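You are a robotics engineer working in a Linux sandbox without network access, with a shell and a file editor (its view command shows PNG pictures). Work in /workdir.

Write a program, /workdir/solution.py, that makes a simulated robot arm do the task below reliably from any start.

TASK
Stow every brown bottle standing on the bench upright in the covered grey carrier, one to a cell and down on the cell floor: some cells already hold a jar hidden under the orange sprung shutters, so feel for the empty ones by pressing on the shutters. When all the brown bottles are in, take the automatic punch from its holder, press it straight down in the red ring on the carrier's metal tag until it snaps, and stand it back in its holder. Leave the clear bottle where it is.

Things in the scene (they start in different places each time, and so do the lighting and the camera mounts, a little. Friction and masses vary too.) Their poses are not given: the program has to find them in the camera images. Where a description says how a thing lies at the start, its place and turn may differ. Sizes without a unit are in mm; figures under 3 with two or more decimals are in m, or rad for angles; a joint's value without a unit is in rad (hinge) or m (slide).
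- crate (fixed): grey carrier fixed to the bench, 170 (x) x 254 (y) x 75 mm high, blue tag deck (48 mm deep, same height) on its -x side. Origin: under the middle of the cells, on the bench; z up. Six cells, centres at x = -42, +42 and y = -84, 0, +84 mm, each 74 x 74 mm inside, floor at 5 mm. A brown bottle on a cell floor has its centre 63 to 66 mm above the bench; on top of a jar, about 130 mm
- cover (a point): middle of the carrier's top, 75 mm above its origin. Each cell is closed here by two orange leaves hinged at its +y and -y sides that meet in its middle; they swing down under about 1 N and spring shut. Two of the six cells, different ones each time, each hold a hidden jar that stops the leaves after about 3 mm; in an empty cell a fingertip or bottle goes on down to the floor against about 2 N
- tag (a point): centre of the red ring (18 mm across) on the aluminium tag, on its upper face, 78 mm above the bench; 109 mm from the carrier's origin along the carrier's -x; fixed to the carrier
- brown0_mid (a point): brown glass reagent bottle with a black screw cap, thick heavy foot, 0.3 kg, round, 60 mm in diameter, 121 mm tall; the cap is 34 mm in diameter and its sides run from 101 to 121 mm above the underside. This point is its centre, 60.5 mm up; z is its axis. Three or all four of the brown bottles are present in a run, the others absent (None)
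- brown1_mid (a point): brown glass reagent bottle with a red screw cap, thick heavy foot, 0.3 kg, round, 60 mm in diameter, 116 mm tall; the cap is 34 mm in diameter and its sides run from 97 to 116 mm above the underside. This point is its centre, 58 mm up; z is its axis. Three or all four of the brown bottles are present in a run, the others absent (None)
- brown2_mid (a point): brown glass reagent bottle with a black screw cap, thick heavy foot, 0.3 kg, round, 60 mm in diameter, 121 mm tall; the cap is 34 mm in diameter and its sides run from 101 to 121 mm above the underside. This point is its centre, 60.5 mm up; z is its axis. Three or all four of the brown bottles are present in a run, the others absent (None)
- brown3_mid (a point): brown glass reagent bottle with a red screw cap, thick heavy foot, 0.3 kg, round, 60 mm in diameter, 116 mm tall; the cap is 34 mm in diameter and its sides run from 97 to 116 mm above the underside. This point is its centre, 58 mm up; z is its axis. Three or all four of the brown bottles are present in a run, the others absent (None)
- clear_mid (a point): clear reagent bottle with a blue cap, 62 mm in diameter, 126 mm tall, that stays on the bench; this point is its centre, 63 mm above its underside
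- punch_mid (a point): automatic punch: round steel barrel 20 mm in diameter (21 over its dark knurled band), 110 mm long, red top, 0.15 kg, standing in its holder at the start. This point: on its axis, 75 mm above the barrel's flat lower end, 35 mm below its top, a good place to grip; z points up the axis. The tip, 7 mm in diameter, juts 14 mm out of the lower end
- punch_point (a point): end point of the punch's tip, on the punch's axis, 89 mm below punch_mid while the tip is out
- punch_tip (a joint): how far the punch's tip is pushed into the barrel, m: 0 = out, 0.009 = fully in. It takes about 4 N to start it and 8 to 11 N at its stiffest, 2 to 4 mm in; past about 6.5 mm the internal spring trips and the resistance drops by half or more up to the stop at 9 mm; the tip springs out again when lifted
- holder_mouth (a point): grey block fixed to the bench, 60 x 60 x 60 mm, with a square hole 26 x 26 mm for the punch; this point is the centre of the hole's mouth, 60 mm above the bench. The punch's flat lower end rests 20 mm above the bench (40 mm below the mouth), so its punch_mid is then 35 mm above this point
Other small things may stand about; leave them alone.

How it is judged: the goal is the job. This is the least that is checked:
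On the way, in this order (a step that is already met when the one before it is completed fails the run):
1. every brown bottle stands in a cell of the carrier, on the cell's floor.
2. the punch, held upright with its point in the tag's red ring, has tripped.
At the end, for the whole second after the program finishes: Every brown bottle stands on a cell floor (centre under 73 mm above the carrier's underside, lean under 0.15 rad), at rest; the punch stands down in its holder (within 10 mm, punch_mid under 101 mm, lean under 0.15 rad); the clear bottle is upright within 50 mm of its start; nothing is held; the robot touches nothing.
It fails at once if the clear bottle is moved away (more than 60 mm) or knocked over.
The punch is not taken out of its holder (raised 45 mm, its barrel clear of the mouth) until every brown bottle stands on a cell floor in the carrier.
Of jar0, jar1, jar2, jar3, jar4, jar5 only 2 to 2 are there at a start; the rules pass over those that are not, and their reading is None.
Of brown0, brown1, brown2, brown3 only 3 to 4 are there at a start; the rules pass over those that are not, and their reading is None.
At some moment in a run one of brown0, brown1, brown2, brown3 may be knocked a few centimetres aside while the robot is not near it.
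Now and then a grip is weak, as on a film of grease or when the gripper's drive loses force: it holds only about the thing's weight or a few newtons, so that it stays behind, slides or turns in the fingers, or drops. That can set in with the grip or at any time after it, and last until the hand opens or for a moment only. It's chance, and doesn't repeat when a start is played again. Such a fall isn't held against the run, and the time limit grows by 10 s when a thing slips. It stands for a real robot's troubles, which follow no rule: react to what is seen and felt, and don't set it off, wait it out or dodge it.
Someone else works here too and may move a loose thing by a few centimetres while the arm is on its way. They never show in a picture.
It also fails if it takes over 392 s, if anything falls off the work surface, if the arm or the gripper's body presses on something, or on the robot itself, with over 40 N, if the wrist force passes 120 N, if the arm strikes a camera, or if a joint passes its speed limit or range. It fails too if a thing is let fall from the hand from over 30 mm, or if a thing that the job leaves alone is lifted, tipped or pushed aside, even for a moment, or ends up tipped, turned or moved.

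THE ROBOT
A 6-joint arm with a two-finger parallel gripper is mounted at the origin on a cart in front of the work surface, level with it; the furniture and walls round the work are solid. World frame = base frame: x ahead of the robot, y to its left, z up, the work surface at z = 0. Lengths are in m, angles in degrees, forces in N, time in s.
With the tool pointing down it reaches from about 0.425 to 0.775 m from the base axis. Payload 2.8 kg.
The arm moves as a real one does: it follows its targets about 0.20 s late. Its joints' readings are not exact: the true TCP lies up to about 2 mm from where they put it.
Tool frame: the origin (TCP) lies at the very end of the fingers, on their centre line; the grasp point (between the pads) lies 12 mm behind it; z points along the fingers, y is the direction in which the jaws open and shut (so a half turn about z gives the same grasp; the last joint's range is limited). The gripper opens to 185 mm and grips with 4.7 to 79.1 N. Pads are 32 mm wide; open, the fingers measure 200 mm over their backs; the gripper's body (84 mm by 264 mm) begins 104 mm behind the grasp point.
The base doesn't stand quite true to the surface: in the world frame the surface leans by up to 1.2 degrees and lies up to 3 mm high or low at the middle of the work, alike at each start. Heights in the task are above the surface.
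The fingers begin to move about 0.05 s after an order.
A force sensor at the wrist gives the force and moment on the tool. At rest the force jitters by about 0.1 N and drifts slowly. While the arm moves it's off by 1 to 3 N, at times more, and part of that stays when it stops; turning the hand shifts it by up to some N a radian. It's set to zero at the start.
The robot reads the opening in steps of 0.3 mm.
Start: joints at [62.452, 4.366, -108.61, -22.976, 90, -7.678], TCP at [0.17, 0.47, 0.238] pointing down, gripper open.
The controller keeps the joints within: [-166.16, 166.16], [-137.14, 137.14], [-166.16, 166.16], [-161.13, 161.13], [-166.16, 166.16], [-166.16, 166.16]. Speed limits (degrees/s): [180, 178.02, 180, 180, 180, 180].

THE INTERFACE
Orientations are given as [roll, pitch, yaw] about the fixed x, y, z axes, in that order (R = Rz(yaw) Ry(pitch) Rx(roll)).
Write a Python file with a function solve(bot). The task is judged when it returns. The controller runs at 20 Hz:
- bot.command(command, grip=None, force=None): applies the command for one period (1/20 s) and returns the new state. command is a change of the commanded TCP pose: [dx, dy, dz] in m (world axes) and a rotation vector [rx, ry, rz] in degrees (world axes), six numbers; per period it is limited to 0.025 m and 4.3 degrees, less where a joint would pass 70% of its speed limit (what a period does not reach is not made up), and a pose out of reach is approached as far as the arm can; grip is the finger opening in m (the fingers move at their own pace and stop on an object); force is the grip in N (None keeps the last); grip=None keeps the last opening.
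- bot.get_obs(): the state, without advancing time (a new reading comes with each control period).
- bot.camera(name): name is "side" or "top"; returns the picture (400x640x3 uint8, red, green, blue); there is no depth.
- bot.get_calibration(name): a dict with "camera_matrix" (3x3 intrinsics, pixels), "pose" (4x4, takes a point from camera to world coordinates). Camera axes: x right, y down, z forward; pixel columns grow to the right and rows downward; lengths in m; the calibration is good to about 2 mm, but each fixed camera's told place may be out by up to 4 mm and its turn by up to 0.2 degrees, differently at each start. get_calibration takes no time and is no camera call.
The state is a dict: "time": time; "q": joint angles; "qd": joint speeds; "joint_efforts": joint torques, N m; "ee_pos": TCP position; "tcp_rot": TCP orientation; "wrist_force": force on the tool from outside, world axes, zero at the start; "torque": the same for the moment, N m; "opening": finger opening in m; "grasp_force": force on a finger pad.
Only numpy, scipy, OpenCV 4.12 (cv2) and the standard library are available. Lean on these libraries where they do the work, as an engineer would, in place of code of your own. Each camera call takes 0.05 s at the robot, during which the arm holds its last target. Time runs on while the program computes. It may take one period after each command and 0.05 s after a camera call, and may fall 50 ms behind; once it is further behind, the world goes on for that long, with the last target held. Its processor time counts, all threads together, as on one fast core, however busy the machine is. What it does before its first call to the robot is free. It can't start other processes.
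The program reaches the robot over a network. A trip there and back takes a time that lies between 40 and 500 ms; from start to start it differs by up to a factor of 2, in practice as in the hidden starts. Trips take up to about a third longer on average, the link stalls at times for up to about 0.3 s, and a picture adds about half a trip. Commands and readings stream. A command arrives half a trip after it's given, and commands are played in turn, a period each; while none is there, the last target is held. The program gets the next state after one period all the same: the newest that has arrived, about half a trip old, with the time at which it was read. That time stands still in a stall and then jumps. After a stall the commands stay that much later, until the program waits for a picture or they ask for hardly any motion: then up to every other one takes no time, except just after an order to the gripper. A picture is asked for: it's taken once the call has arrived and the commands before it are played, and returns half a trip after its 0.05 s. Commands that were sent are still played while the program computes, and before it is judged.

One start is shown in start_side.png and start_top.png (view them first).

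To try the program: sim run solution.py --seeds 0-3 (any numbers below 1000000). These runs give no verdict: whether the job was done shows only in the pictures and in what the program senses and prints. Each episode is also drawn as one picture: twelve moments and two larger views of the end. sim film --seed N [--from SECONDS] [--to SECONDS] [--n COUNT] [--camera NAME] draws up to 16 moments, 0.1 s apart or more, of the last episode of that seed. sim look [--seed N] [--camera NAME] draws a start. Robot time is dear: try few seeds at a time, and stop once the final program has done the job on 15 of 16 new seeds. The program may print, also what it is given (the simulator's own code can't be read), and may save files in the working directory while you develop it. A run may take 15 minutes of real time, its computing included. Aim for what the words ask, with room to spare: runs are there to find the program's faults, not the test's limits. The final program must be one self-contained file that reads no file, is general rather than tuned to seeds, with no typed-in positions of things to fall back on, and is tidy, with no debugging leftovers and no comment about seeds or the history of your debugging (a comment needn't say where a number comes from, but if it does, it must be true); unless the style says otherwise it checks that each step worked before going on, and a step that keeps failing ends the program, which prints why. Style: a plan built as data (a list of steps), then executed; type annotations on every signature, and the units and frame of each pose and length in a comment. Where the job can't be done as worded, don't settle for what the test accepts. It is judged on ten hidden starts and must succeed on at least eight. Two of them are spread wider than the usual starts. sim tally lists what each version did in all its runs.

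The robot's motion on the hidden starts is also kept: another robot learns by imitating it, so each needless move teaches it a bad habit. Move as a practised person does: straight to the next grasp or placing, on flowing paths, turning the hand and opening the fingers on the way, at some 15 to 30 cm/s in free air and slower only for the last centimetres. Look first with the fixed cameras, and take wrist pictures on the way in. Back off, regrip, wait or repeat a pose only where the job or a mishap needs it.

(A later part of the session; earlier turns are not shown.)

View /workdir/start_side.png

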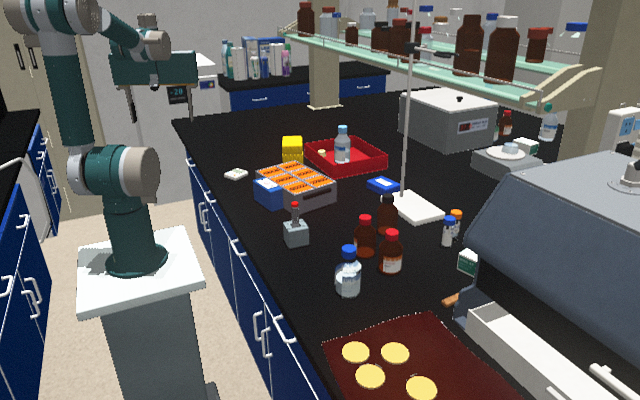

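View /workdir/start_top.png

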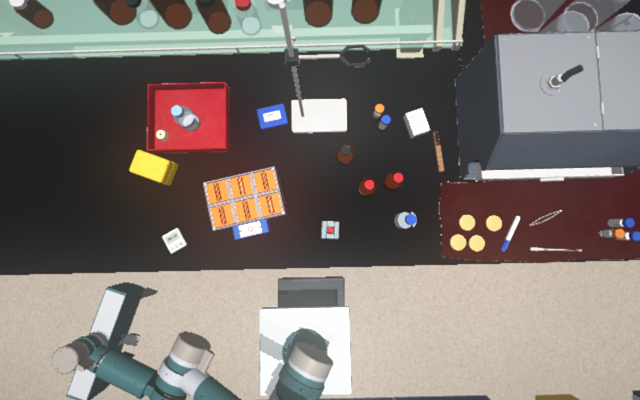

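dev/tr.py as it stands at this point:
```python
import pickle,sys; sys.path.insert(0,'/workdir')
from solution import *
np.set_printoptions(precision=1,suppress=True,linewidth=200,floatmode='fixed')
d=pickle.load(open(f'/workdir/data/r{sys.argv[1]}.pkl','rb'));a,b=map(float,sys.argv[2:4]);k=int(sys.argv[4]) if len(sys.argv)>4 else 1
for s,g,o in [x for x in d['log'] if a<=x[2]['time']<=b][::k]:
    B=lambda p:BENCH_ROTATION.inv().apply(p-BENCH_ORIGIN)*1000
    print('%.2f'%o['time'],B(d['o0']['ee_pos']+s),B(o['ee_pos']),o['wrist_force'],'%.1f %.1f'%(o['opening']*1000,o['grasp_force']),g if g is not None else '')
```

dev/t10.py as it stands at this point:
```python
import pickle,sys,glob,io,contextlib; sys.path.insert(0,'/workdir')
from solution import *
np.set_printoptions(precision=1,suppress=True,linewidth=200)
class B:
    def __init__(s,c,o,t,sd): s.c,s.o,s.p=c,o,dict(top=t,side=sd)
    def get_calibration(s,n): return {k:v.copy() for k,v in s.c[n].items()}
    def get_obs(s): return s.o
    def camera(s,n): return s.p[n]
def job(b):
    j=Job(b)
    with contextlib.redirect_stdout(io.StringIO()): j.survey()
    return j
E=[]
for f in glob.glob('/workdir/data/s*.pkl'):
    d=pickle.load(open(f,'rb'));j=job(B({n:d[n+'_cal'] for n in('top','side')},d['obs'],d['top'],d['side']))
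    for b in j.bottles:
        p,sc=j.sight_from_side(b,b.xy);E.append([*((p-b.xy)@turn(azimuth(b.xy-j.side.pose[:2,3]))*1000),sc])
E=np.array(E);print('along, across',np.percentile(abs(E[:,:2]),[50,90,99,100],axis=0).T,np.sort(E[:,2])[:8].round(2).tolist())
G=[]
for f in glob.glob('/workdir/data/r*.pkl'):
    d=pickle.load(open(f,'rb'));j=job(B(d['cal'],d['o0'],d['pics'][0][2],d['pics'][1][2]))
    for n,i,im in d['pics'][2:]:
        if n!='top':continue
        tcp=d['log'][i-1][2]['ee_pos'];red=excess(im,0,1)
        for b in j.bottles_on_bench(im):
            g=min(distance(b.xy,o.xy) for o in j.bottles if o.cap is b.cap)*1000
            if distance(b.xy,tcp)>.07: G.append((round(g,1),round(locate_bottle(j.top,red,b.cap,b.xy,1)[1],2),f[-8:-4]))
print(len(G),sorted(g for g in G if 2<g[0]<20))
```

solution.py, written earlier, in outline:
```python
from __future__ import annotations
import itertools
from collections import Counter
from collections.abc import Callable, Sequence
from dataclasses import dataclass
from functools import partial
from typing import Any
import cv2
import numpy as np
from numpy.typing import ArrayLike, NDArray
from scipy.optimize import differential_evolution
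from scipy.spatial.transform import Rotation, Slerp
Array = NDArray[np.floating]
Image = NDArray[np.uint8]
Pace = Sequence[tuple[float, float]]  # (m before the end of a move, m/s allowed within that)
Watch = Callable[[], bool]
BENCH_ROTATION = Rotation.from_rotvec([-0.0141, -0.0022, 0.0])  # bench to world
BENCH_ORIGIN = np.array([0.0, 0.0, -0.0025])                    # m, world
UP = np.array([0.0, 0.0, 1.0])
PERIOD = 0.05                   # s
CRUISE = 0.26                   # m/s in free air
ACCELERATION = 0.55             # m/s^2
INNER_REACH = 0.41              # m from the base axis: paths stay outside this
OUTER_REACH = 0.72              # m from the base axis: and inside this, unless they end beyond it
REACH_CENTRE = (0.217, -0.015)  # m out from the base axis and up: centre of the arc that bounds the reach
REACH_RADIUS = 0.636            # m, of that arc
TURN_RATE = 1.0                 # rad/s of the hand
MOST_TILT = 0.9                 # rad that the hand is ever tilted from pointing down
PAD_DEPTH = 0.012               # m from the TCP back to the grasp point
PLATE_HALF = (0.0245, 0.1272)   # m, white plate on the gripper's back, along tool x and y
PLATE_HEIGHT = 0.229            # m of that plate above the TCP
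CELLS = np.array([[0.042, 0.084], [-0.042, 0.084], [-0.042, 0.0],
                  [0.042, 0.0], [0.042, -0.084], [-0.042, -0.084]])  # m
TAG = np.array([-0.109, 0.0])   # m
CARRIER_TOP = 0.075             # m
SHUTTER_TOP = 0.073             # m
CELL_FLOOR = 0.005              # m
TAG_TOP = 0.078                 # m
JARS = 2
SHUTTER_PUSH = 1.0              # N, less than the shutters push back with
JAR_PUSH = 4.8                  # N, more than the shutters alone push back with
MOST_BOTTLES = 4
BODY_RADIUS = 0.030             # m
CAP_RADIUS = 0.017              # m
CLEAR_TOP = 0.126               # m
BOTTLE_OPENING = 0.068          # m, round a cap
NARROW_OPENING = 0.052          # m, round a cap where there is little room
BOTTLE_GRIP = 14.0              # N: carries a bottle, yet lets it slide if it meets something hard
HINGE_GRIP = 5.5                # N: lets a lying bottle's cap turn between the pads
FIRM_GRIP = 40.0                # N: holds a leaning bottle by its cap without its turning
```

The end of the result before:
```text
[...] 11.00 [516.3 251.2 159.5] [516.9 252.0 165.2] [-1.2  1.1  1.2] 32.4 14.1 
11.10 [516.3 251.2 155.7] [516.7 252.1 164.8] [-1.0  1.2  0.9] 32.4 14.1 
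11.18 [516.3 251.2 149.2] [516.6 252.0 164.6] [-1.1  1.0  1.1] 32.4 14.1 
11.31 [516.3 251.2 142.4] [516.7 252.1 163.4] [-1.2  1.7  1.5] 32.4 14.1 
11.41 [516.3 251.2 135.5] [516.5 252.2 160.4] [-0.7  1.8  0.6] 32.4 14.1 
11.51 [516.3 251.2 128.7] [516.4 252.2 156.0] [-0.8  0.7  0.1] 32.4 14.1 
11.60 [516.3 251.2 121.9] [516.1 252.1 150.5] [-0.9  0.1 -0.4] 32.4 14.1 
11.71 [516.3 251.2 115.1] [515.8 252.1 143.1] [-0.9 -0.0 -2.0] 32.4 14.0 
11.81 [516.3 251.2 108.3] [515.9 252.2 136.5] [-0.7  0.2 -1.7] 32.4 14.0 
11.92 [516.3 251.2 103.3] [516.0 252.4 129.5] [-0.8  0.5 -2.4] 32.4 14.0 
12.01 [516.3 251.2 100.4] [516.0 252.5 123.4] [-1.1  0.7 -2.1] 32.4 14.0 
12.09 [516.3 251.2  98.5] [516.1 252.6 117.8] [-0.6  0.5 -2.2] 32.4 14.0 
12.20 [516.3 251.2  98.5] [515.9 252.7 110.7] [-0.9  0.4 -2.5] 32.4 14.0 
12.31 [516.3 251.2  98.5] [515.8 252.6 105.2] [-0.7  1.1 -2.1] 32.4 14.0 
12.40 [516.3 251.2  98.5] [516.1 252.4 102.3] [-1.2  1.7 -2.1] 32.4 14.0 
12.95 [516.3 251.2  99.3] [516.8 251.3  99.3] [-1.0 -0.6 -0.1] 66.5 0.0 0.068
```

```bash
cd /workdir && python3 dev/tr.py 207 50 68 2
```

View /workdir/pics/film_108_207.png

```text
50.01 [565.8 -50.9 186.6] [591.1 -65.1 155.1] [-1.4 -0.6 -0.6] 19.3 25.0 
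50.12 [547.0 -40.7 188.8] [590.6 -65.1 168.2] [-1.3 -1.6 -0.5] 19.3 25.0 
50.21 [524.6 -28.6 190.5] [587.8 -64.4 176.0] [-1.0 -1.6 -2.1] 19.3 25.0 
50.31 [503.0 -14.8 191.9] [582.1 -60.5 183.9] [-1.0 -1.0 -0.7] 19.3 25.0 
50.42 [484.1   2.4 193.3] [566.5 -52.1 186.6] [-0.2 -1.0 -1.0] 19.3 25.0 
50.52 [469.7  22.6 194.8] [546.3 -41.1 188.6] [-0.7 -1.4 -2.2] 19.7 17.1 
50.62 [459.8  45.6 196.2] [525.8 -29.2 190.8] [-1.4 -1.6 -1.4] 19.3 25.0 
50.71 [454.7  70.7 197.7] [508.7 -17.4 192.2] [-1.8 -1.9 -2.1] 19.3 25.0 
50.81 [453.5  96.3 199.0] [490.2  -0.7 193.8] [-1.2 -1.2 -1.3] 19.3 25.0 
50.92 [453.4 121.1 199.8] [474.3  20.5 195.5] [-1.6 -1.3 -1.0] 19.3 25.0 
51.01 [453.2 140.9 199.8] [465.4  40.8 197.3] [-2.5 -0.7 -2.6] 19.3 25.0 
51.12 [453.1 155.3 198.9] [459.9  66.8 199.6] [-0.5 -0.8 -0.1] 19.3 25.0 
51.22 [453.1 164.2 197.0] [454.6  91.5 199.2] [-1.6 -1.4 -2.3] 19.3 25.0 
51.28 [453.1 166.6 191.3] [453.3 107.2 200.0] [-0.9 -0.6 -1.5] 19.3 25.0 
51.42 [453.1 166.6 185.4] [452.8 134.4 200.7] [-1.1 -0.1 -0.8] 19.3 25.0 
51.52 [453.1 166.6 179.4] [451.8 149.4 199.4] [-1.2 -0.7 -1.1] 19.3 25.0 
51.62 [453.1 166.6 173.5] [451.4 159.7 196.1] [-1.5 -0.5 -2.0] 19.3 25.0 
51.73 [453.1 166.6 167.6] [454.4 164.6 193.7] [-0.7 -0.8 -0.6] 19.3 25.0 
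51.83 [453.1 166.6 161.6] [455.3 166.1 188.6] [-1.1 -1.0 -0.9] 19.3 25.0 
51.91 [453.1 166.6 157.9] [454.3 166.4 182.5] [-1.3 -1.4 -1.4] 19.3 25.0 
52.02 [453.1 166.6 155.4] [453.7 166.6 175.4] [-1.0 -0.6 -1.7] 19.3 25.0 
52.11 [453.1 166.6 152.9] [453.6 166.8 169.8] [-1.2 -1.1 -1.4] 19.3 25.0 
52.23 [453.1 166.6 150.5] [453.3 166.9 163.2] [-1.0 -1.3 -1.5] 19.3 25.0 
52.32 [453.1 166.6 148.0] [453.3 166.9 159.8] [-1.5 -1.0  2.9] 19.3 25.0 
52.38 [453.1 166.6 145.5] [453.9 167.1 158.4] [-1.9 -1.1  3.7] 19.3 25.0 
52.38 [453.1 166.6 143.1] [453.9 167.1 158.4] [-1.9 -1.1  3.7] 19.3 25.0 
52.62 [453.1 166.6 141.6] [454.4 167.3 153.0] [-2.4 -1.2  5.5] 19.3 25.0 
52.72 [453.1 166.6 141.6] [454.1 167.3 150.9] [-2.3 -1.1 10.3] 19.3 25.0 
52.81 [453.1 166.6 141.6] [454.9 167.5 150.8] [-3.3 -1.0 12.1] 19.3 25.0 
52.91 [453.1 166.6 142.4] [456.1 167.8 150.5] [-3.6 -0.6 19.2] 19.3 25.0 
53.02 [453.1 166.6 147.6] [457.8 168.2 150.0] [-2.5 -0.1 25.8] 19.3 25.0 
53.12 [453.1 166.6 158.3] [458.8 168.4 149.6] [-2.3 -0.2 29.4] 19.3 25.0 
53.20 [453.1 166.6 174.1] [459.2 168.5 149.5] [-1.8 -0.2 30.1] 19.3 25.0 
53.32 [453.1 166.6 187.8] [459.2 168.5 149.5] [-2.0 -0.0 29.9] 19.3 25.0 
53.40 [453.1 166.0 196.1] [457.5 168.1 149.6] [ 0.4 -0.1 24.7] 19.3 25.0 
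53.50 [453.1 159.1 199.3] [451.9 166.8 150.9] [-2.2 -0.8 -0.3] 19.3 25.0 
53.59 [453.2 146.7 200.8] [450.3 166.3 159.2] [-1.0 -1.2  1.6] 19.3 25.0 
53.73 [453.3 128.7 201.2] [451.3 166.5 176.9] [-0.2 -0.1 -0.4] 19.3 25.0 
53.81 [453.5 105.5 200.5] [451.6 166.5 185.6] [-0.4 -0.9 -0.4] 19.3 25.0 
53.92 [453.9  79.9 199.1] [451.1 162.6 192.5] [-1.1  0.1 -1.4] 19.3 25.0 
53.99 [457.4  54.6 197.3] [451.7 155.5 196.0] [-0.9  0.1 -2.3] 19.3 25.0 
54.12 [465.5  30.6 195.5] [455.8 136.9 202.4] [-0.5  0.4  0.8] 19.3 25.0 
54.23 [478.3   9.5 193.7] [456.3 114.4 202.8] [-2.1  0.1 -1.5] 19.3 25.0 
54.30 [495.7  -8.9 191.8] [455.7  96.6 201.2] [-2.7 -0.8 -1.8] 19.3 25.0 
54.42 [516.4 -23.9 190.1] [457.9  68.0 199.1] [-1.6 -0.2 -3.0] 19.3 25.0 
54.51 [538.8 -36.3 188.3] [462.3  46.2 198.1] [-2.2 -0.8 -0.8] 19.3 25.0 
54.61 [559.3 -47.3 186.2] [470.5  24.3 195.0] [-2.2 -1.0 -1.3] 19.3 25.0 
54.71 [575.1 -55.9 183.8] [485.1   4.7 193.5] [-2.1 -1.7 -1.5] 19.3 25.0 
54.83 [586.0 -61.8 181.1] [508.0 -14.9 192.6] [-1.1 -1.2 -2.4] 19.3 25.0 
54.92 [592.0 -65.0 177.5] [527.5 -27.8 191.5] [ 0.2 -1.2 -1.2] 19.3 25.0 
55.02 [592.3 -65.2 168.7] [549.3 -40.8 189.1] [-1.8 -0.8 -1.9] 19.3 25.0 
55.12 [592.3 -65.2 154.9] [566.1 -50.4 186.6] [-0.9 -1.6 -2.0] 19.3 25.0 
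55.23 [592.3 -65.2 143.3] [578.8 -57.5 183.8] [-0.4 -1.4 -1.5] 19.3 25.0 
55.32 [592.3 -65.2 136.9] [585.7 -61.5 179.9] [-0.6 -1.0 -0.0] 19.3 25.0 
55.41 [592.3 -65.2 132.5] [589.2 -63.4 173.4] [-1.8 -1.3 -2.2] 19.3 25.0 
55.52 [592.3 -65.2 128.1] [593.9 -64.9 164.6] [-1.1 -1.6 -0.7] 19.3 25.0 
55.62 [592.3 -65.2 123.6] [593.5 -64.9 151.8] [-1.1 -1.3 -1.9] 19.3 25.0 
55.70 [592.3 -65.2 119.2] [593.3 -64.9 145.0] [-1.5 -1.2 -1.9] 19.3 25.0 
55.82 [592.3 -65.2 114.2] [593.1 -64.9 137.4] [-1.7 -1.4 -1.6] 19.3 25.0 
55.92 [592.3 -65.2 106.5] [593.0 -65.0 131.9] [-2.2 -1.0 -1.5] 19.3 25.0 
55.97 [592.3 -65.2  98.6] [593.0 -65.0 129.8] [-2.0 -1.2 -1.1] 19.3 25.0 
56.12 [592.3 -65.2  94.7] [594.8 -65.4 124.7] [-0.6 -2.1 -0.8] 19.3 25.0 
56.21 [592.3 -65.2  94.7] [593.1 -65.1 118.4] [-1.0 -0.8 -1.8] 19.3 25.0 
56.30 [592.3 -65.2  94.7] [592.7 -65.0 111.8] [-0.4 -1.3 -1.7] 19.3 25.0 
56.41 [592.3 -65.2  94.7] [592.6 -64.8 103.6] [-0.4 -1.1 -1.4] 19.3 25.0 
56.50 [592.3 -65.2  94.7] [592.2 -64.6  98.1] [ 0.6 -0.4 -0.5] 19.3 25.0 
56.58 [592.3 -65.2  94.7] [592.3 -64.6  96.4] [ 0.9 -0.7 -1.5] 19.3 25.0 
56.72 [592.3 -65.2  94.7] [592.7 -64.7  96.1] [ 0.6 -0.6 -1.1] 19.3 25.0 
56.81 [592.3 -65.2  94.7] [592.7 -64.7  96.0] [ 0.4 -0.7 -1.0] 19.3 25.0 
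56.91 [592.3 -65.2  94.7] [592.7 -64.7  95.8] [ 0.5 -0.7 -1.2] 19.3 25.0 
57.02 [592.3 -65.2  94.7] [592.6 -64.8  95.7] [ 0.6 -0.6 -0.9] 19.3 25.0 
57.10 [592.3 -65.2  95.4] [592.6 -64.7  95.6] [ 0.6 -0.7 -1.2] 19.3 25.0 
57.22 [592.3 -65.2  98.1] [592.6 -64.7  95.5] [ 0.7 -0.7 -1.0] 19.3 25.0 
57.31 [592.3 -65.2 101.1] [592.5 -64.7  95.5] [ 0.8 -0.7 -0.8] 19.3 25.0 
57.41 [592.3 -65.2 104.1] [592.5 -64.7  95.5] [ 0.8 -0.7 -0.9] 19.3 25.0 
57.51 [590.5 -65.0 105.6] [592.5 -64.7  95.5] [ 1.1 -0.7 -0.4] 19.3 25.0 
57.62 [588.3 -64.7 104.6] [590.4 -64.2  95.5] [ 1.8 -0.7 -2.6] 19.3 25.0 
57.71 [588.3 -64.7 101.6] [589.8 -64.2  97.9] [ 0.6 -0.7 -2.7] 19.3 25.0 
57.80 [588.3 -64.7  98.6] [590.7 -64.4 102.0] [-0.2 -0.9 -1.2] 19.3 25.0 
57.89 [588.3 -64.7  95.6] [591.1 -64.6 105.3] [-1.0 -0.6 -1.2] 19.3 25.0 
57.99 [588.3 -64.7  92.6] [590.9 -64.5 106.2] [-0.3 -1.1 -0.6] 19.3 25.0 
58.12 [588.3 -64.7  90.6] [590.0 -64.4 105.1] [ 0.1 -0.7 -0.7] 19.3 25.0 
58.22 [588.3 -64.7  90.6] [589.8 -64.6 102.6] [ 0.8 -0.6 -0.5] 19.3 25.0 
58.31 [588.3 -64.7  90.6] [589.4 -64.5  99.0] [ 2.0 -0.6 -0.5] 19.3 25.0 
58.42 [588.3 -64.7  90.6] [589.0 -64.4  95.0] [ 1.9 -0.3 -0.9] 19.3 25.0 
58.52 [588.3 -64.7  90.6] [588.8 -64.3  92.8] [ 2.4 -0.2 -0.8] 19.3 25.0 
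58.59 [588.3 -64.7  89.9] [588.8 -64.3  92.2] [ 2.3 -0.2 -0.7] 19.3 25.0 
58.71 [588.3 -64.7  85.4] [588.8 -64.3  91.9] [ 2.5 -0.4 -0.6] 19.3 25.0 
58.83 [588.3 -64.7  78.0] [588.8 -64.3  91.8] [ 2.7 -0.5 -0.6] 19.3 25.0 
58.91 [588.3 -64.7  70.9] [588.8 -64.3  91.7] [ 2.4 -0.5 -0.5] 19.3 25.0 
59.02 [588.3 -64.7  67.1] [588.9 -64.3  90.2] [ 2.2 -0.7  0.1] 19.3 25.0 
59.12 [588.3 -64.7  64.7] [591.2 -64.7  87.8] [-3.0  2.1 27.5] 19.3 25.0 
59.23 [588.3 -64.7  64.7] [595.5 -65.6  87.0] [-3.8  3.7 45.1] 19.3 25.0 
59.31 [588.3 -64.7  64.7] [597.9 -65.9  85.0] [-2.7  3.7 49.8] 19.3 25.1 
59.42 [588.3 -64.7  64.7] [598.6 -65.8  81.2] [-2.3  4.0 49.9] 19.3 25.1 
59.51 [588.3 -64.7  64.7] [598.5 -65.7  78.7] [-2.7  3.7 50.5] 19.3 25.1 
59.60 [588.3 -64.7  64.7] [598.8 -65.8  78.0] [-3.9  4.6 54.6] 19.3 25.1 
59.71 [588.3 -64.7  64.7] [599.1 -65.8  78.0] [-3.5  4.2 53.6] 19.3 25.0 
59.82 [588.3 -64.7  64.7] [599.1 -65.8  78.0] [-3.9  4.3 53.9] 19.3 25.1 
59.92 [588.3 -64.7  64.7] [599.2 -65.8  78.0] [-4.0  4.4 54.1] 19.3 25.1 
60.01 [588.3 -64.7  64.7] [599.2 -65.8  78.0] [-4.1  4.4 54.2] 19.3 25.1 
60.12 [588.3 -64.7  64.7] [599.2 -65.8  78.0] [-4.0  4.5 54.2] 19.3 25.1 
60.21 [588.3 -64.7  67.3] [599.2 -65.8  78.0] [-4.1  4.3 54.2] 19.3 25.1 
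60.32 [588.3 -64.7  74.2] [599.2 -65.8  78.0] [-4.1  4.4 54.2] 19.3 25.1 
60.42 [588.3 -64.7  78.0] [599.2 -65.8  78.0] [-4.1  4.5 54.3] 19.3 25.1 
60.48 [588.3 -64.7  81.0] [599.2 -65.8  78.0] [-4.1  4.4 54.2] 19.3 25.1 
60.62 [588.3 -64.7  83.9] [597.7 -65.5  78.0] [ 1.2  2.4 41.7] 19.3 25.0 
60.69 [588.3 -64.7  86.8] [594.6 -65.0  77.7] [ 0.3 -0.2 24.7] 19.3 25.0 
60.80 [590.2 -64.9  88.0] [591.1 -64.4  77.7] [10.0 -1.7  5.8] 19.3 25.0 
60.91 [593.1 -65.3  88.0] [588.4 -63.8  78.1] [ 6.8 -1.4 -0.2] 19.3 25.0 
60.99 [596.0 -65.6  88.0] [586.6 -63.4  78.7] [ 6.5  0.1 -2.9] 19.3 25.0 
61.12 [596.2 -65.6  85.2] [586.3 -63.4  81.3] [ 3.9 -0.4 -1.5] 19.3 25.0 
61.22 [596.2 -65.6  82.3] [587.1 -63.6  82.4] [-0.6 -0.9 -1.9] 19.3 25.0 
61.31 [596.2 -65.6  79.3] [589.8 -64.3  84.7] [-2.6 -1.1 -1.9] 19.3 25.0 
61.41 [596.2 -65.6  76.4] [593.4 -65.5  87.2] [-4.2 -1.2 -1.0] 19.3 25.0 
61.52 [596.2 -65.6  73.7] [594.0 -65.6  84.9] [-5.1 -1.3 -0.5] 19.3 25.0 
61.62 [596.2 -65.6  73.0] [594.6 -65.7  82.4] [-5.2 -1.2 -0.8] 19.3 25.0 
61.71 [596.2 -65.6  73.0] [596.1 -66.0  80.6] [-4.9 -1.2 -0.2] 19.3 25.0 
61.83 [596.2 -65.6  73.0] [597.8 -66.4  78.6] [-5.5 -0.9 -0.6] 19.3 25.0 
61.92 [596.2 -65.6  73.0] [598.6 -66.6  77.6] [-14.0   0.3  13.9] 19.3 25.0 
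62.00 [596.2 -65.6  73.0] [599.1 -66.8  77.6] [-14.1  -0.7  14.9] 19.3 25.0 
62.12 [596.2 -65.6  73.0] [599.4 -66.9  77.6] [-15.5  -0.1  16.8] 19.3 25.0 
62.21 [596.2 -65.6  73.0] [599.4 -66.9  77.6] [-16.4   0.0  17.7] 19.3 25.0 
62.32 [596.2 -65.6  73.0] [599.4 -66.9  77.6] [-16.5   0.2  17.9] 19.3 25.0 
62.42 [596.2 -65.6  73.0] [599.4 -66.9  77.5] [-16.8   0.2  18.0] 19.3 25.0 
62.52 [596.2 -65.6  73.0] [599.4 -66.9  77.6] [-16.6   0.3  18.1] 19.3 25.0 
62.62 [596.2 -65.6  73.0] [599.5 -66.9  77.6] [-16.7   0.3  18.1] 19.3 25.0 
62.73 [596.2 -65.6  73.0] [599.5 -66.9  77.6] [-16.8   0.2  18.2] 19.3 25.0 
62.82 [596.2 -65.6  73.0] [599.4 -66.9  77.5] [-16.7   0.2  18.0] 19.3 25.0 
62.91 [596.2 -65.6  73.0] [599.5 -66.9  77.6] [-16.7   0.2  18.1] 19.3 25.0 
63.01 [596.2 -65.6  75.6] [599.4 -66.9  77.5] [-16.7   0.2  18.2] 19.3 25.0 
63.05 [596.2 -65.6  80.3] [599.5 -66.9  77.6] [-16.8   0.3  18.1] 19.3 25.0 
63.05 [596.2 -65.6  83.2] [599.5 -66.9  77.6] [-16.8   0.3  18.1] 19.3 25.0 
63.32 [596.2 -65.6  86.1] [599.4 -66.9  77.6] [-16.6   0.2  18.0] 19.3 25.0 
63.41 [594.5 -65.4  87.6] [599.5 -66.9  77.6] [-16.8   0.3  18.1] 19.3 25.0 
63.52 [591.6 -65.1  87.6] [599.4 -66.9  77.6] [-12.5  -0.5  15.4] 19.3 25.0 
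63.60 [588.7 -64.8  87.6] [598.0 -66.5  77.6] [-1.2 -1.1 -1.3] 19.3 25.0 
63.71 [585.9 -64.5  87.6] [595.6 -66.0  78.6] [-1.6 -1.3 -1.6] 19.3 25.0 
63.82 [584.3 -64.3  86.1] [595.5 -66.0  82.7] [-1.7 -1.5 -1.5] 19.3 25.0 
63.90 [584.3 -64.3  83.2] [595.8 -66.2  86.1] [-2.0 -1.1 -1.9] 19.3 25.0 
64.01 [584.3 -64.3  80.3] [596.3 -66.3  90.0] [-0.8 -1.3 -0.7] 19.3 25.0 
64.12 [584.3 -64.3  77.4] [591.8 -65.3  89.2] [-0.4 -1.2 -1.6] 19.3 25.0 
64.22 [584.3 -64.3  74.5] [589.2 -64.6  89.3] [ 4.3 -1.0 -1.3] 19.3 25.0 
64.28 [584.3 -64.3  72.6] [588.1 -64.3  89.5] [ 4.6 -0.8  0.7] 19.3 25.0 
64.42 [584.3 -64.3  72.6] [587.3 -64.0  88.8] [ 4.8 -0.3  0.1] 19.3 25.0 
64.52 [584.3 -64.3  72.6] [587.5 -64.0  88.0] [4.2 0.1 0.7] 19.3 25.0 
64.62 [584.3 -64.3  72.6] [587.6 -64.0  85.3] [5.2 0.1 0.8] 19.3 25.0 
64.72 [584.3 -64.3  72.6] [587.7 -64.0  82.8] [5.8 0.1 0.7] 19.3 25.0 
64.81 [584.3 -64.3  72.6] [587.8 -63.8  80.7] [6.6 0.3 0.6] 19.3 25.0 
64.92 [584.3 -64.3  72.6] [587.9 -63.8  79.6] [6.8 0.1 1.1] 19.3 25.0 
65.03 [584.3 -64.3  72.6] [588.0 -63.8  79.3] [6.9 0.1 1.2] 19.3 25.0 
65.10 [584.3 -64.3  72.6] [588.0 -63.8  79.2] [6.8 0.2 1.3] 19.3 25.0 
65.21 [584.3 -64.3  72.6] [588.0 -63.8  79.2] [6.9 0.1 1.4] 19.3 25.0 
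65.33 [584.3 -64.3  72.6] [588.0 -63.8  79.2] [6.6 0.3 1.4] 19.3 25.0 
65.42 [584.3 -64.3  72.6] [588.0 -63.8  79.2] [6.6 0.3 1.3] 19.3 25.0 
65.48 [584.3 -64.3  72.6] [588.0 -63.8  79.2] [6.6 0.4 1.3] 19.3 25.0 
65.59 [584.3 -64.3  72.6] [588.0 -63.8  79.1] [6.8 0.3 1.4] 19.3 25.0 
65.72 [584.3 -64.3  72.6] [588.0 -63.8  79.1] [6.7 0.3 1.3] 19.3 25.0 
65.79 [584.3 -64.3  72.6] [588.0 -63.8  79.2] [6.8 0.2 1.3] 19.3 25.0 
65.92 [584.3 -64.3  72.6] [588.0 -63.8  79.2] [6.6 0.2 1.4] 19.3 25.0 
65.98 [584.3 -64.3  72.6] [588.0 -63.8  79.1] [6.6 0.1 1.3] 19.3 25.0 
66.11 [584.3 -64.3  72.6] [588.0 -63.9  79.2] [6.7 0.2 1.4] 19.3 25.0 
66.22 [584.3 -64.3  72.6] [588.0 -63.8  79.2] [6.8 0.1 1.3] 19.3 25.0 
66.33 [584.3 -64.3  72.6] [588.0 -63.8  79.2] [6.8 0.0 1.5] 19.3 25.0 
66.38 [584.3 -64.3  72.6] [588.0 -63.8  79.1] [6.7 0.2 1.4] 19.3 25.0 
66.52 [584.3 -64.3  72.6] [588.0 -63.8  79.2] [6.7 0.2 1.4] 19.3 25.0 
66.61 [584.3 -64.3  72.6] [588.0 -63.8  79.2] [6.7 0.2 1.3] 19.3 25.0 
66.72 [584.3 -64.3  72.6] [588.0 -63.8  79.2] [6.7 0.2 1.2] 19.3 25.0 
66.82 [584.3 -64.3  72.6] [588.0 -63.8  79.2] [6.7 0.3 1.3] 19.3 25.0 
66.92 [584.3 -64.3  70.3] [588.0 -63.8  79.2] [6.6 0.2 1.2] 19.3 25.0 
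67.02 [584.3 -64.3  67.0] [588.0 -63.8  79.2] [6.7 0.1 1.4] 19.3 25.0 
67.10 [584.3 -64.3  64.7] [588.0 -63.8  79.2] [6.8 0.2 1.4] 19.3 25.0 
67.22 [584.3 -64.3  64.0] [588.1 -63.9  78.6] [ 5.9 -0.0  1.2] 19.3 25.0 
67.32 [584.3 -64.3  64.0] [589.0 -64.0  77.7] [ 0.7  0.3 15.6] 19.3 25.0 
67.40 [584.3 -64.3  64.0] [590.5 -64.3  77.6] [-1.9  2.3 25.1] 19.3 25.0 
67.49 [584.3 -64.3  64.0] [591.9 -64.6  77.4] [-2.8  1.9 31.6] 19.3 25.0 
67.61 [584.3 -64.3  64.0] [592.7 -64.8  77.1] [-2.6  1.7 33.6] 19.3 25.0 
67.69 [584.3 -64.3  64.0] [593.0 -64.8  77.1] [-2.3  2.1 32.9] 19.3 25.0 
67.81 [584.3 -64.3  64.0] [593.1 -64.8  77.1] [-2.8  2.6 34.4] 19.3 25.0 
67.92 [584.3 -64.3  64.0] [593.1 -64.8  77.1] [-2.7  2.6 34.6] 19.3 25.0
```

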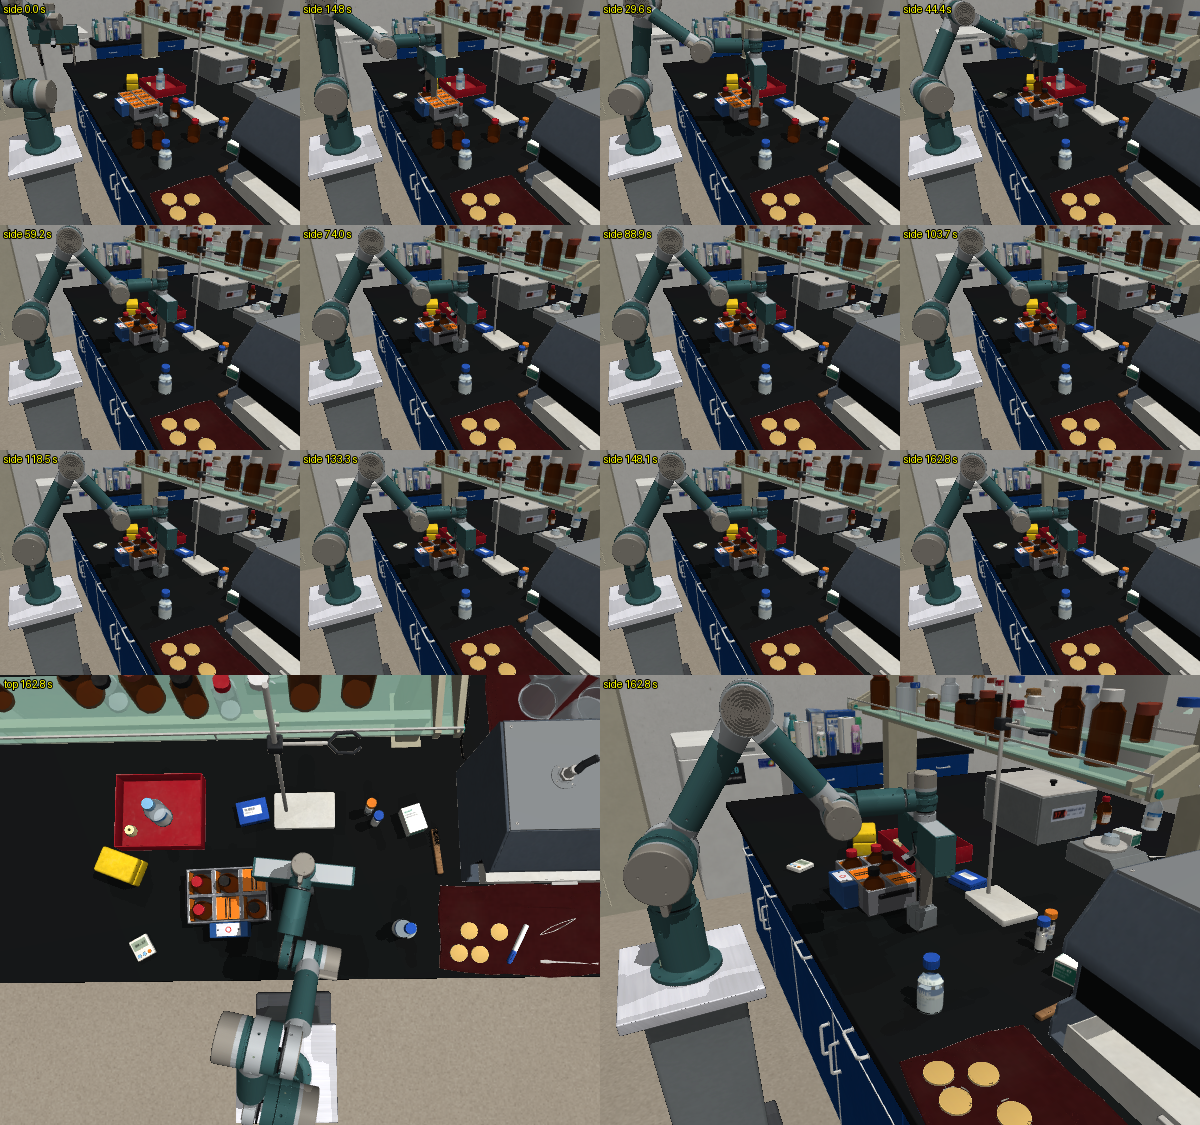

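```bash
cd /workdir && python3 dev/tr.py 207 55.8 56.3 1; grep -h "probe z" dev/all.log | awk '{print $3,$5}' | sort -k2 -n | awk '{printf "%s/%s  ",$1,$2} END{print ""}'; cat > dev/t10.py <<'E'
import pickle,sys,glob; sys.path.insert(0,'/workdir')
from solution import *
np.set_printoptions(precision=1,suppress=True,linewidth=250,floatmode='fixed')
B=lambda p:BENCH_ROTATION.inv().apply(p-BENCH_ORIGIN)*1000
for f in sorted(glob.glob('/workdir/data/r*.pkl')):
    d=pickle.load(open(f,'rb'));L=d['log']
    T=np.array([B(d['o0']['ee_pos']+s) for s,g,o in L]);P=np.array([B(o['ee_pos']) for s,g,o in L]);F=np.array([o['wrist_force'] for s,g,o in L]);W=np.array([o['opening'] for s,g,o in L])*1000
    # probes: target dwelling between z 155 and 175 with a bottle
    i=1
    while i<len(L)-30:
        if 30<W[i]<36 and 152<T[i,2]<175 and abs(T[i,2]-T[i+1,2])<1e-3 and T[i-1,2]>T[i,2]+1e-3 and np.linalg.norm(T[i,:2]-T[i-4,:2])<.5:
            base=np.median(F[i-4:i+1,2]); j=i
            while abs(T[j,2]-T[j+1,2])<1e-3 and j<len(L)-20: j+=1
            up=T[j+2,2]>T[j,2]
            print(f[14:-4].ljust(5),'JAR ' if up else 'free','r %3.0f'%np.linalg.norm(T[i,:2]),'dwell',j-i,'err',(P[j-2:j+7:2,2]-T[i,2]),'F',F[j-2:j+7,2]-base)
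            i=j+20
        i+=1
E
python3 dev/t10.py | sort -k2,2 -s
```

```text
55.82 [592.3 -65.2 114.2] [593.1 -64.9 137.4] [-1.7 -1.4 -1.6] 19.3 25.0 
55.85 [592.3 -65.2 110.4] [593.1 -64.9 135.7] [-1.5 -1.2 -1.7] 19.3 25.0 
55.92 [592.3 -65.2 106.5] [593.0 -65.0 131.9] [-2.2 -1.0 -1.5] 19.3 25.0 
55.97 [592.3 -65.2 102.6] [593.0 -65.0 129.8] [-2.0 -1.2 -1.1] 19.3 25.0 
55.97 [592.3 -65.2  98.6] [593.0 -65.0 129.8] [-2.0 -1.2 -1.1] 19.3 25.0 
56.06 [592.3 -65.2  94.7] [593.9 -65.2 126.5] [-0.6 -0.1 11.6] 19.3 25.0 
56.12 [592.3 -65.2  94.7] [594.8 -65.4 124.7] [-0.6 -2.1 -0.8] 19.3 25.0 
56.17 [592.3 -65.2  94.7] [593.8 -65.3 121.7] [-1.8 -1.1 -1.4] 19.3 25.0 
56.21 [592.3 -65.2  94.7] [593.1 -65.1 118.4] [-1.0 -0.8 -1.8] 19.3 25.0 
56.25 [592.3 -65.2  94.7] [592.8 -65.0 115.4] [-0.5 -0.8 -1.3] 19.3 25.0 
56.30 [592.3 -65.2  94.7] [592.7 -65.0 111.8] [-0.4 -1.3 -1.7] 19.3 25.0 
69.5/1.4  69.2/1.5  69.5/1.5  69.7/1.6  69.9/1.6  69.8/1.7  69.4/1.8  69.5/1.8  69.7/1.8  69.9/1.9  69.2/2.0  69.5/2.0  69.7/2.0  69.7/2.0  69.7/2.0  69.1/2.1  69.2/2.1  69.2/2.1  69.3/2.1  69.4/2.1  69.6/2.1  69.6/2.1  69.8/2.1  69.8/2.1  69.9/2.1  70.0/2.1  69.2/2.2  69.4/2.2  69.4/2.2  69.4/2.2  69.5/2.2  69.6/2.2  69.6/2.2  69.3/2.3  69.3/2.3  69.4/2.3  69.6/2.3  69.8/2.3  69.9/2.3  69.4/2.4  69.6/2.4  69.8/2.4  69.8/2.4  69.8/2.4  68.9/2.5  69.2/2.5  69.7/2.5  69.8/2.5  69.5/2.6  69.8/2.6  69.2/2.7  69.2/2.7  69.4/2.7  69.6/2.7  69.8/2.7  69.9/2.7  69.3/2.8  69.5/2.8  69.6/2.8  69.7/2.8  69.7/2.8  69.9/2.8  69.8/2.9  69.7/3.0  70.0/3.0  69.9/3.1  69.7/3.6  73.0/4.8  72.9/5.0  73.0/6.2  73.3/6.4  72.9/6.5  73.0/7.5  74.3/7.8  72.8/8.3  76.0/8.4  72.5/8.7  72.8/8.9  72.9/9.2  73.2/9.2  72.6/9.4  73.0/9.4  72.8/9.5  73.1/9.6  73.2/9.9  72.9/11.1  73.0/11.2  73.1/11.2  72.8/11.5  72.8/11.6  72.8/11.7  73.0/12.0  73.0/12.1  73.1/12.4  72.9/12.8  75.3/13.2  72.9/14.3  72.9/14.3  77.4/15.1  73.2/17.7  
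r0    JAR  r 644 dwell 12 err [6.3 6.2 6.1 6.2 6.2] F [ 4.2  4.2 17.2 17.6 17.7 17.7 17.9 17.9 17.8]
r0    JAR  r 692 dwell 4 err [10.3  6.2  6.2  6.2  6.2] F [-0.6 -0.8  8.9  9.9 13.5 14.5 15.8 16.4 16.2]
r1    JAR  r 559 dwell 4 err [13.5 10.4 10.1  9.8  9.7] F [-0.5  0.3 14.6 19.8 23.5 26.5 28.4 29.8 29.6]
r1    JAR  r 587 dwell 5 err [9.3 6.0 5.7 5.7 5.7] F [-0.5 -0.4  7.5 10.2 14.4 16.0 16.9 17.4 17.7]
r2    JAR  r 524 dwell 7 err [8.5 5.9 6.0 6.0 6.0] F [ 0.5  1.0 14.4 17.1 19.6 20.8 21.4 21.8 21.8]
r3    JAR  r 701 dwell 5 err [7.8 5.9 5.9 5.8 5.8] F [ 0.5  1.1 11.3 12.4 13.7 14.5 14.8 15.0 14.9]
r3    JAR  r 595 dwell 4 err [8.3 5.9 5.9 5.9 5.9] F [ 0.1  0.5 12.9 13.8 16.3 17.3 17.7 17.8 17.7]
r4    JAR  r 787 dwell 6 err [8.4 5.9 5.5 5.4 5.4] F [-0.2 -0.1  6.5  8.6 10.2 11.0 11.5 11.8 11.8]
r5    JAR  r 720 dwell 9 err [9.1 6.0 5.8 5.8 5.8] F [-0.3  0.2 11.1 12.2 13.0 14.5 14.8 15.0 15.0]
r6    JAR  r 510 dwell 7 err [8.2 6.0 5.8 5.8 5.8] F [ 0.4  1.1  9.4 13.3 16.5 18.5 19.9 20.0 20.3]
r6    JAR  r 571 dwell 5 err [11.2  6.3  6.1  5.9  5.8] F [-1.0 -1.2  5.9 10.4 13.3 16.0 16.7 17.0 17.7]
r7    JAR  r 697 dwell 5 err [8.9 6.0 5.7 5.7 5.7] F [ 0.8  0.8  6.4 10.0 13.5 14.6 15.1 15.4 15.7]
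r7    JAR  r 589 dwell 6 err [7.4 5.8 5.7 5.7 5.7] F [ 0.3  1.8 11.5 14.2 16.2 17.0 17.1 17.5 17.6]
r8    JAR  r 640 dwell 5 err [9.9 7.3 5.9 4.6 4.5] F [ 0.6  1.3  7.9  8.1  8.8 12.3 13.9 13.5 13.5]
r8    JAR  r 709 dwell 7 err [7.6 5.6 5.6 5.5 5.5] F [-0.2  0.9  9.3 11.4 12.7 13.3 13.6 13.8 13.6]
r9    JAR  r 683 dwell 5 err [9.0 6.0 6.0 6.0 6.0] F [ 0.1  0.5 11.1 11.0 12.8 13.7 14.7 14.9 15.1]
r0    free r 760 dwell 7 err [4.7 2.8 2.1 1.6 1.3] F [1.1 1.9 2.7 2.5 2.4 2.5 2.8 3.0 3.0]
r0    free r 686 dwell 8 err [4.5 2.9 1.7 1.6 1.2] F [2.1 2.4 2.7 2.7 2.8 2.9 3.0 2.6 2.8]
r0    free r 720 dwell 9 err [4.5 2.7 2.0 1.5 1.3] F [1.6 2.0 2.3 2.4 2.5 2.5 2.6 2.6 2.8]
r0    free r 612 dwell 7 err [4.8 2.6 1.8 1.4 1.2] F [1.7 2.4 2.4 2.4 2.5 2.6 2.5 2.4 2.6]
r1    free r 635 dwell 9 err [4.8 2.7 1.6 1.4 1.2] F [1.5 1.9 2.0 2.3 2.3 2.4 2.8 2.7 2.7]
r1    free r 526 dwell 8 err [4.7 2.5 1.5 1.2 1.1] F [2.9 2.8 2.6 2.3 2.4 2.3 2.5 2.5 2.4]
r1    free r 605 dwell 8 err [5.0 2.9 1.8 1.4 1.3] F [2.5 2.7 2.5 2.7 2.9 3.0 3.0 3.0 2.9]
r1    free r 505 dwell 8 err [4.7 2.6 1.9 1.4 1.2] F [1.1 2.1 2.8 2.5 2.7 2.7 2.6 2.7 2.7]
r2    free r 644 dwell 8 err [4.2 2.2 1.6 1.3 1.1] F [2.5 2.6 2.4 2.3 2.6 2.6 2.5 2.5 2.5]
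r2    free r 575 dwell 9 err [4.9 2.8 2.0 2.0 1.3] F [2.6 2.5 2.6 3.0 2.9 2.9 2.9 3.2 3.1]
r2    free r 596 dwell 11 err [4.7 2.3 1.4 1.2 1.1] F [1.5 2.1 2.1 2.1 2.0 2.1 2.1 2.0 2.1]
r2    free r 561 dwell 7 err [5.1 2.7 1.6 1.4 1.2] F [1.7 1.8 1.8 2.0 2.0 1.9 2.0 2.1 2.1]
r3    free r 622 dwell 6 err [5.2 3.5 2.3 1.6 1.2] F [0.5 2.3 2.5 2.5 2.7 2.7 2.5 2.6 3.0]
r3    free r 676 dwell 6 err [5.5 3.1 2.1 1.6 1.1] F [1.7 2.6 2.7 2.8 3.0 2.7 2.8 3.0 3.2]
r3    free r 663 dwell 6 err [5.6 3.3 2.1 1.6 1.3] F [2.2 2.2 2.6 3.0 3.0 2.8 2.8 2.9 3.1]
r3    free r 580 dwell 6 err [5.7 3.0 1.9 1.5 1.2] F [1.6 2.1 2.3 2.5 2.4 2.7 2.7 2.8 2.9]
r4    free r 716 dwell 9 err [5.7 2.7 2.0 1.5 1.4] F [0.2 1.3 1.6 1.9 1.8 1.9 1.9 1.9 1.7]
r4    free r 674 dwell 8 err [5.2 2.8 1.8 1.5 1.4] F [2.4 2.6 3.0 3.0 3.3 3.4 3.6 3.6 3.5]
r4    free r 749 dwell 11 err [4.5 2.6 1.8 1.6 1.3] F [2.0 2.2 2.4 2.7 2.8 2.8 2.7 2.8 2.9]
r5    free r 791 dwell 9 err [3.5 2.2 1.6 1.4 1.2] F [1.9 2.1 2.0 2.0 2.1 2.2 2.2 2.2 2.5]
r5    free r 677 dwell 7 err [5.5 2.8 1.8 1.4 1.2] F [1.3 1.1 1.7 1.9 1.8 1.9 2.1 2.1 2.3]
r5    free r 752 dwell 8 err [4.7 2.7 2.1 1.7 1.4] F [0.8 2.6 2.8 2.8 2.9 2.8 2.7 2.9 3.0]
r5    free r 720 dwell 9 err [4.4 2.4 1.5 1.3 1.1] F [2.7 2.7 2.2 2.4 2.0 2.3 2.4 2.2 2.4]
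r6    free r 616 dwell 11 err [4.5 2.6 1.8 1.4 1.2] F [1.0 1.9 1.8 1.7 1.9 1.8 1.8 1.9 1.8]
r6    free r 543 dwell 8 err [4.8 2.7 1.7 1.3 1.2] F [2.7 2.9 2.8 2.9 3.0 3.0 3.0 3.0 2.9]
r6    free r 589 dwell 8 err [5.0 2.7 1.8 1.5 1.3] F [1.7 1.9 1.7 2.3 2.4 2.3 2.5 2.5 2.4]
r6    free r 488 dwell 8 err [5.1 2.9 1.6 1.2 1.1] F [1.1 1.1 1.3 1.4 1.1 1.3 1.3 1.4 1.6]
r7    free r 620 dwell 8 err [5.2 2.4 1.6 1.4 1.2] F [1.0 1.6 2.4 2.2 2.0 2.1 2.2 2.1 2.1]
r7    free r 668 dwell 8 err [5.4 3.0 2.0 1.6 1.4] F [1.4 1.9 2.4 2.3 2.4 2.6 2.7 2.6 2.8]
r7    free r 650 dwell 8 err [4.2 2.5 1.8 1.4 1.3] F [1.8 1.7 1.8 1.8 1.8 1.9 1.9 1.9 2.0]
r8    free r 722 dwell 7 err [4.2 2.5 1.8 1.5 1.3] F [1.9 1.9 1.9 2.1 2.3 2.4 2.4 2.5 2.7]
r8    free r 625 dwell 6 err [4.9 2.8 1.8 1.3 1.1] F [1.9 2.2 2.0 2.0 1.9 2.0 2.0 2.1 2.5]
r8    free r 705 dwell 7 err [4.0 2.3 1.7 1.4 1.0] F [1.9 2.2 2.4 2.2 2.3 2.4 2.3 2.4 2.5]
r9    free r 603 dwell 7 err [5.2 2.9 1.8 1.4 1.2] F [1.3 1.6 2.4 2.5 2.5 2.5 2.4 2.6 2.7]
r9    free r 580 dwell 8 err [4.0 2.3 1.6 1.4 1.2] F [2.0 2.3 2.2 2.1 2.2 2.3 2.3 2.2 2.2]
r9    free r 663 dwell 8 err [4.2 2.4 1.7 1.4 1.2] F [2.5 2.4 2.6 2.8 2.7 2.8 2.8 2.8 3.0]
r9    free r 654 dwell 8 err [4.0 2.3 1.7 1.4 1.2] F [2.6 2.9 2.8 2.7 2.9 2.8 2.8 2.7 2.8]
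r103  JAR  r 522 dwell 4 err [8.7 5.9 5.8 5.7 5.7] F [ 0.4  0.7 12.8 14.3 16.8 18.0 19.0 19.3 19.1]
r103  JAR  r 573 dwell 6 err [10.4  8.3  8.2  8.1  8.0] F [ 0.0  1.3 13.2 16.8 20.3 22.5 23.7 24.6 24.4]
r106  JAR  r 715 dwell 4 err [8.5 5.8 5.8 5.8 5.8] F [-0.1 -0.1  8.9  9.8 12.8 13.5 14.1 14.4 14.4]
r107  JAR  r 552 dwell 8 err [8.4 6.2 6.1 6.0 6.0] F [ 0.5  1.2 10.3 14.1 18.3 19.5 20.0 20.8 20.4]
r107  JAR  r 636 dwell 5 err [8.7 5.9 6.0 5.9 6.0] F [ 1.1  0.8 14.5 12.9 14.5 15.2 15.7 15.7 15.8]
r109  JAR  r 652 dwell 6 err [9.0 6.1 6.1 6.2 6.2] F [ 0.2  0.6  9.3 11.5 15.1 16.2 17.3 17.8 17.6]
r111  JAR  r 625 dwell 6 err [7.9 6.1 5.9 5.9 5.8] F [ 0.9  1.6 11.6 13.5 15.0 16.2 16.5 16.6 16.8]
r111  JAR  r 596 dwell 6 err [7.6 6.0 5.9 5.9 5.9] F [-0.1  2.1 12.1 14.9 16.7 17.6 18.3 18.3 18.5]
r113  JAR  r 511 dwell 5 err [9.1 6.0 5.4 5.0 4.9] F [ 0.8  0.9  5.3 11.5 15.5 16.7 17.7 18.7 18.4]
r116  JAR  r 608 dwell 4 err [8.8 5.8 5.5 5.4 5.4] F [ 0.6  0.8  9.5 11.2 12.8 14.3 15.0 15.3 15.1]
r124  JAR  r 554 dwell 4 err [8.9 5.9 5.9 5.9 5.9] F [ 0.2  0.4 11.1 15.0 16.8 17.8 18.8 18.8 18.6]
r124  JAR  r 637 dwell 4 err [9.2 5.8 5.9 5.9 5.9] F [ 0.4  0.2 12.2 11.8 14.3 15.4 15.8 16.0 16.0]
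r207  JAR  r 652 dwell 8 err [4.2 2.6 2.1 1.5 1.3] F [4.2 4.4 5.2 5.1 5.0 5.2 5.1 5.1 4.8]
r207  JAR  r 548 dwell 6 err [8.0 5.3 5.1 5.0 5.0] F [-0.0  0.4  9.0 11.2 12.8 14.0 14.5 15.0 14.8]
r103  free r 602 dwell 7 err [4.5 2.5 1.9 1.5 1.2] F [2.0 2.3 2.8 2.7 2.9 2.9 3.1 3.2 3.4]
r103  free r 499 dwell 7 err [3.6 2.2 1.4 1.2 1.0] F [1.7 1.6 1.5 1.6 1.7 1.8 1.9 1.9 2.1]
r103  free r 581 dwell 7 err [5.1 2.9 2.0 1.5 1.1] F [1.2 3.1 3.3 3.5 3.6 3.6 3.5 3.7 4.0]
r106  free r 636 dwell 7 err [4.4 2.5 1.8 1.4 1.1] F [2.1 2.2 2.2 2.1 2.4 2.2 2.3 2.2 2.5]
r106  free r 612 dwell 10 err [4.3 2.4 1.7 1.4 1.1] F [1.4 2.1 2.3 2.3 2.5 2.4 2.4 2.4 2.8]
r106  free r 695 dwell 8 err [4.8 2.8 1.8 1.5 1.1] F [2.4 3.0 3.0 2.9 3.1 3.2 3.3 3.3 3.8]
r107  free r 644 dwell 7 err [4.1 2.7 1.7 1.4 1.1] F [2.3 2.5 2.5 2.8 2.8 2.8 2.7 2.8 3.0]
r107  free r 561 dwell 7 err [4.0 2.2 1.6 1.3 1.1] F [1.7 1.9 2.0 2.3 2.3 2.3 2.4 2.5 2.6]
r109  free r 583 dwell 7 err [4.4 2.5 1.5 1.3 1.0] F [2.0 1.9 1.8 1.8 2.0 2.1 2.2 2.2 2.3]
r109  free r 537 dwell 7 err [4.7 2.6 1.7 1.4 1.3] F [1.7 2.1 2.2 2.2 2.4 2.7 2.5 2.7 2.7]
r109  free r 612 dwell 8 err [5.4 2.8 1.8 1.4 1.2] F [1.5 2.2 2.6 2.4 2.3 2.6 2.6 2.7 3.0]
r111  free r 703 dwell 9 err [4.1 2.2 1.6 1.4 1.3] F [3.2 3.2 3.6 3.6 3.5 3.5 3.5 3.6 4.3]
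r113  free r 626 dwell 8 err [3.5 2.2 1.5 1.3 1.1] F [2.9 2.9 3.0 2.9 3.0 2.9 3.0 3.1 3.2]
r113  free r 555 dwell 7 err [4.7 2.6 1.7 1.4 1.1] F [2.8 2.8 2.7 2.8 2.7 2.8 2.9 3.1 3.2]
r113  free r 587 dwell 8 err [3.6 2.1 1.6 1.3 1.1] F [2.4 2.4 2.8 2.8 2.8 2.8 2.8 2.8 3.1]
r116  free r 683 dwell 9 err [5.0 2.8 1.8 1.5 1.3] F [2.3 2.3 2.9 3.0 3.0 3.2 3.3 3.5 3.8]
r116  free r 576 dwell 7 err [3.9 2.2 1.5 1.2 1.1] F [1.7 2.1 2.1 2.0 2.1 2.2 2.1 2.1 2.5]
r116  free r 657 dwell 8 err [5.1 2.7 1.8 1.5 1.1] F [1.5 1.9 2.0 2.2 2.3 2.4 2.5 2.7 2.6]
r124  free r 660 dwell 7 err [5.1 3.0 2.0 1.6 1.1] F [2.0 2.4 3.0 3.3 3.4 3.6 3.4 3.6 4.2]
r124  free r 579 dwell 8 err [4.8 1.9 1.4 1.3 1.0] F [2.1 2.1 2.5 2.6 2.7 2.7 2.8 2.8 3.0]
r207  free r 574 dwell 8 err [4.2 2.7 2.0 1.5 1.1] F [3.0 3.3 4.7 4.5 4.3 4.2 4.1 4.0 4.2]
r207  free r 530 dwell 8 err [11.9  2.5  1.6  1.5  1.2] F [0.1 0.9 1.6 2.0 1.9 2.0 2.0 2.0 1.9]
r207  free r 653 dwell 8 err [4.4 2.9 2.0 1.5 1.3] F [3.3 3.6 3.7 4.0 3.7 4.0 4.0 4.2 4.2]
```

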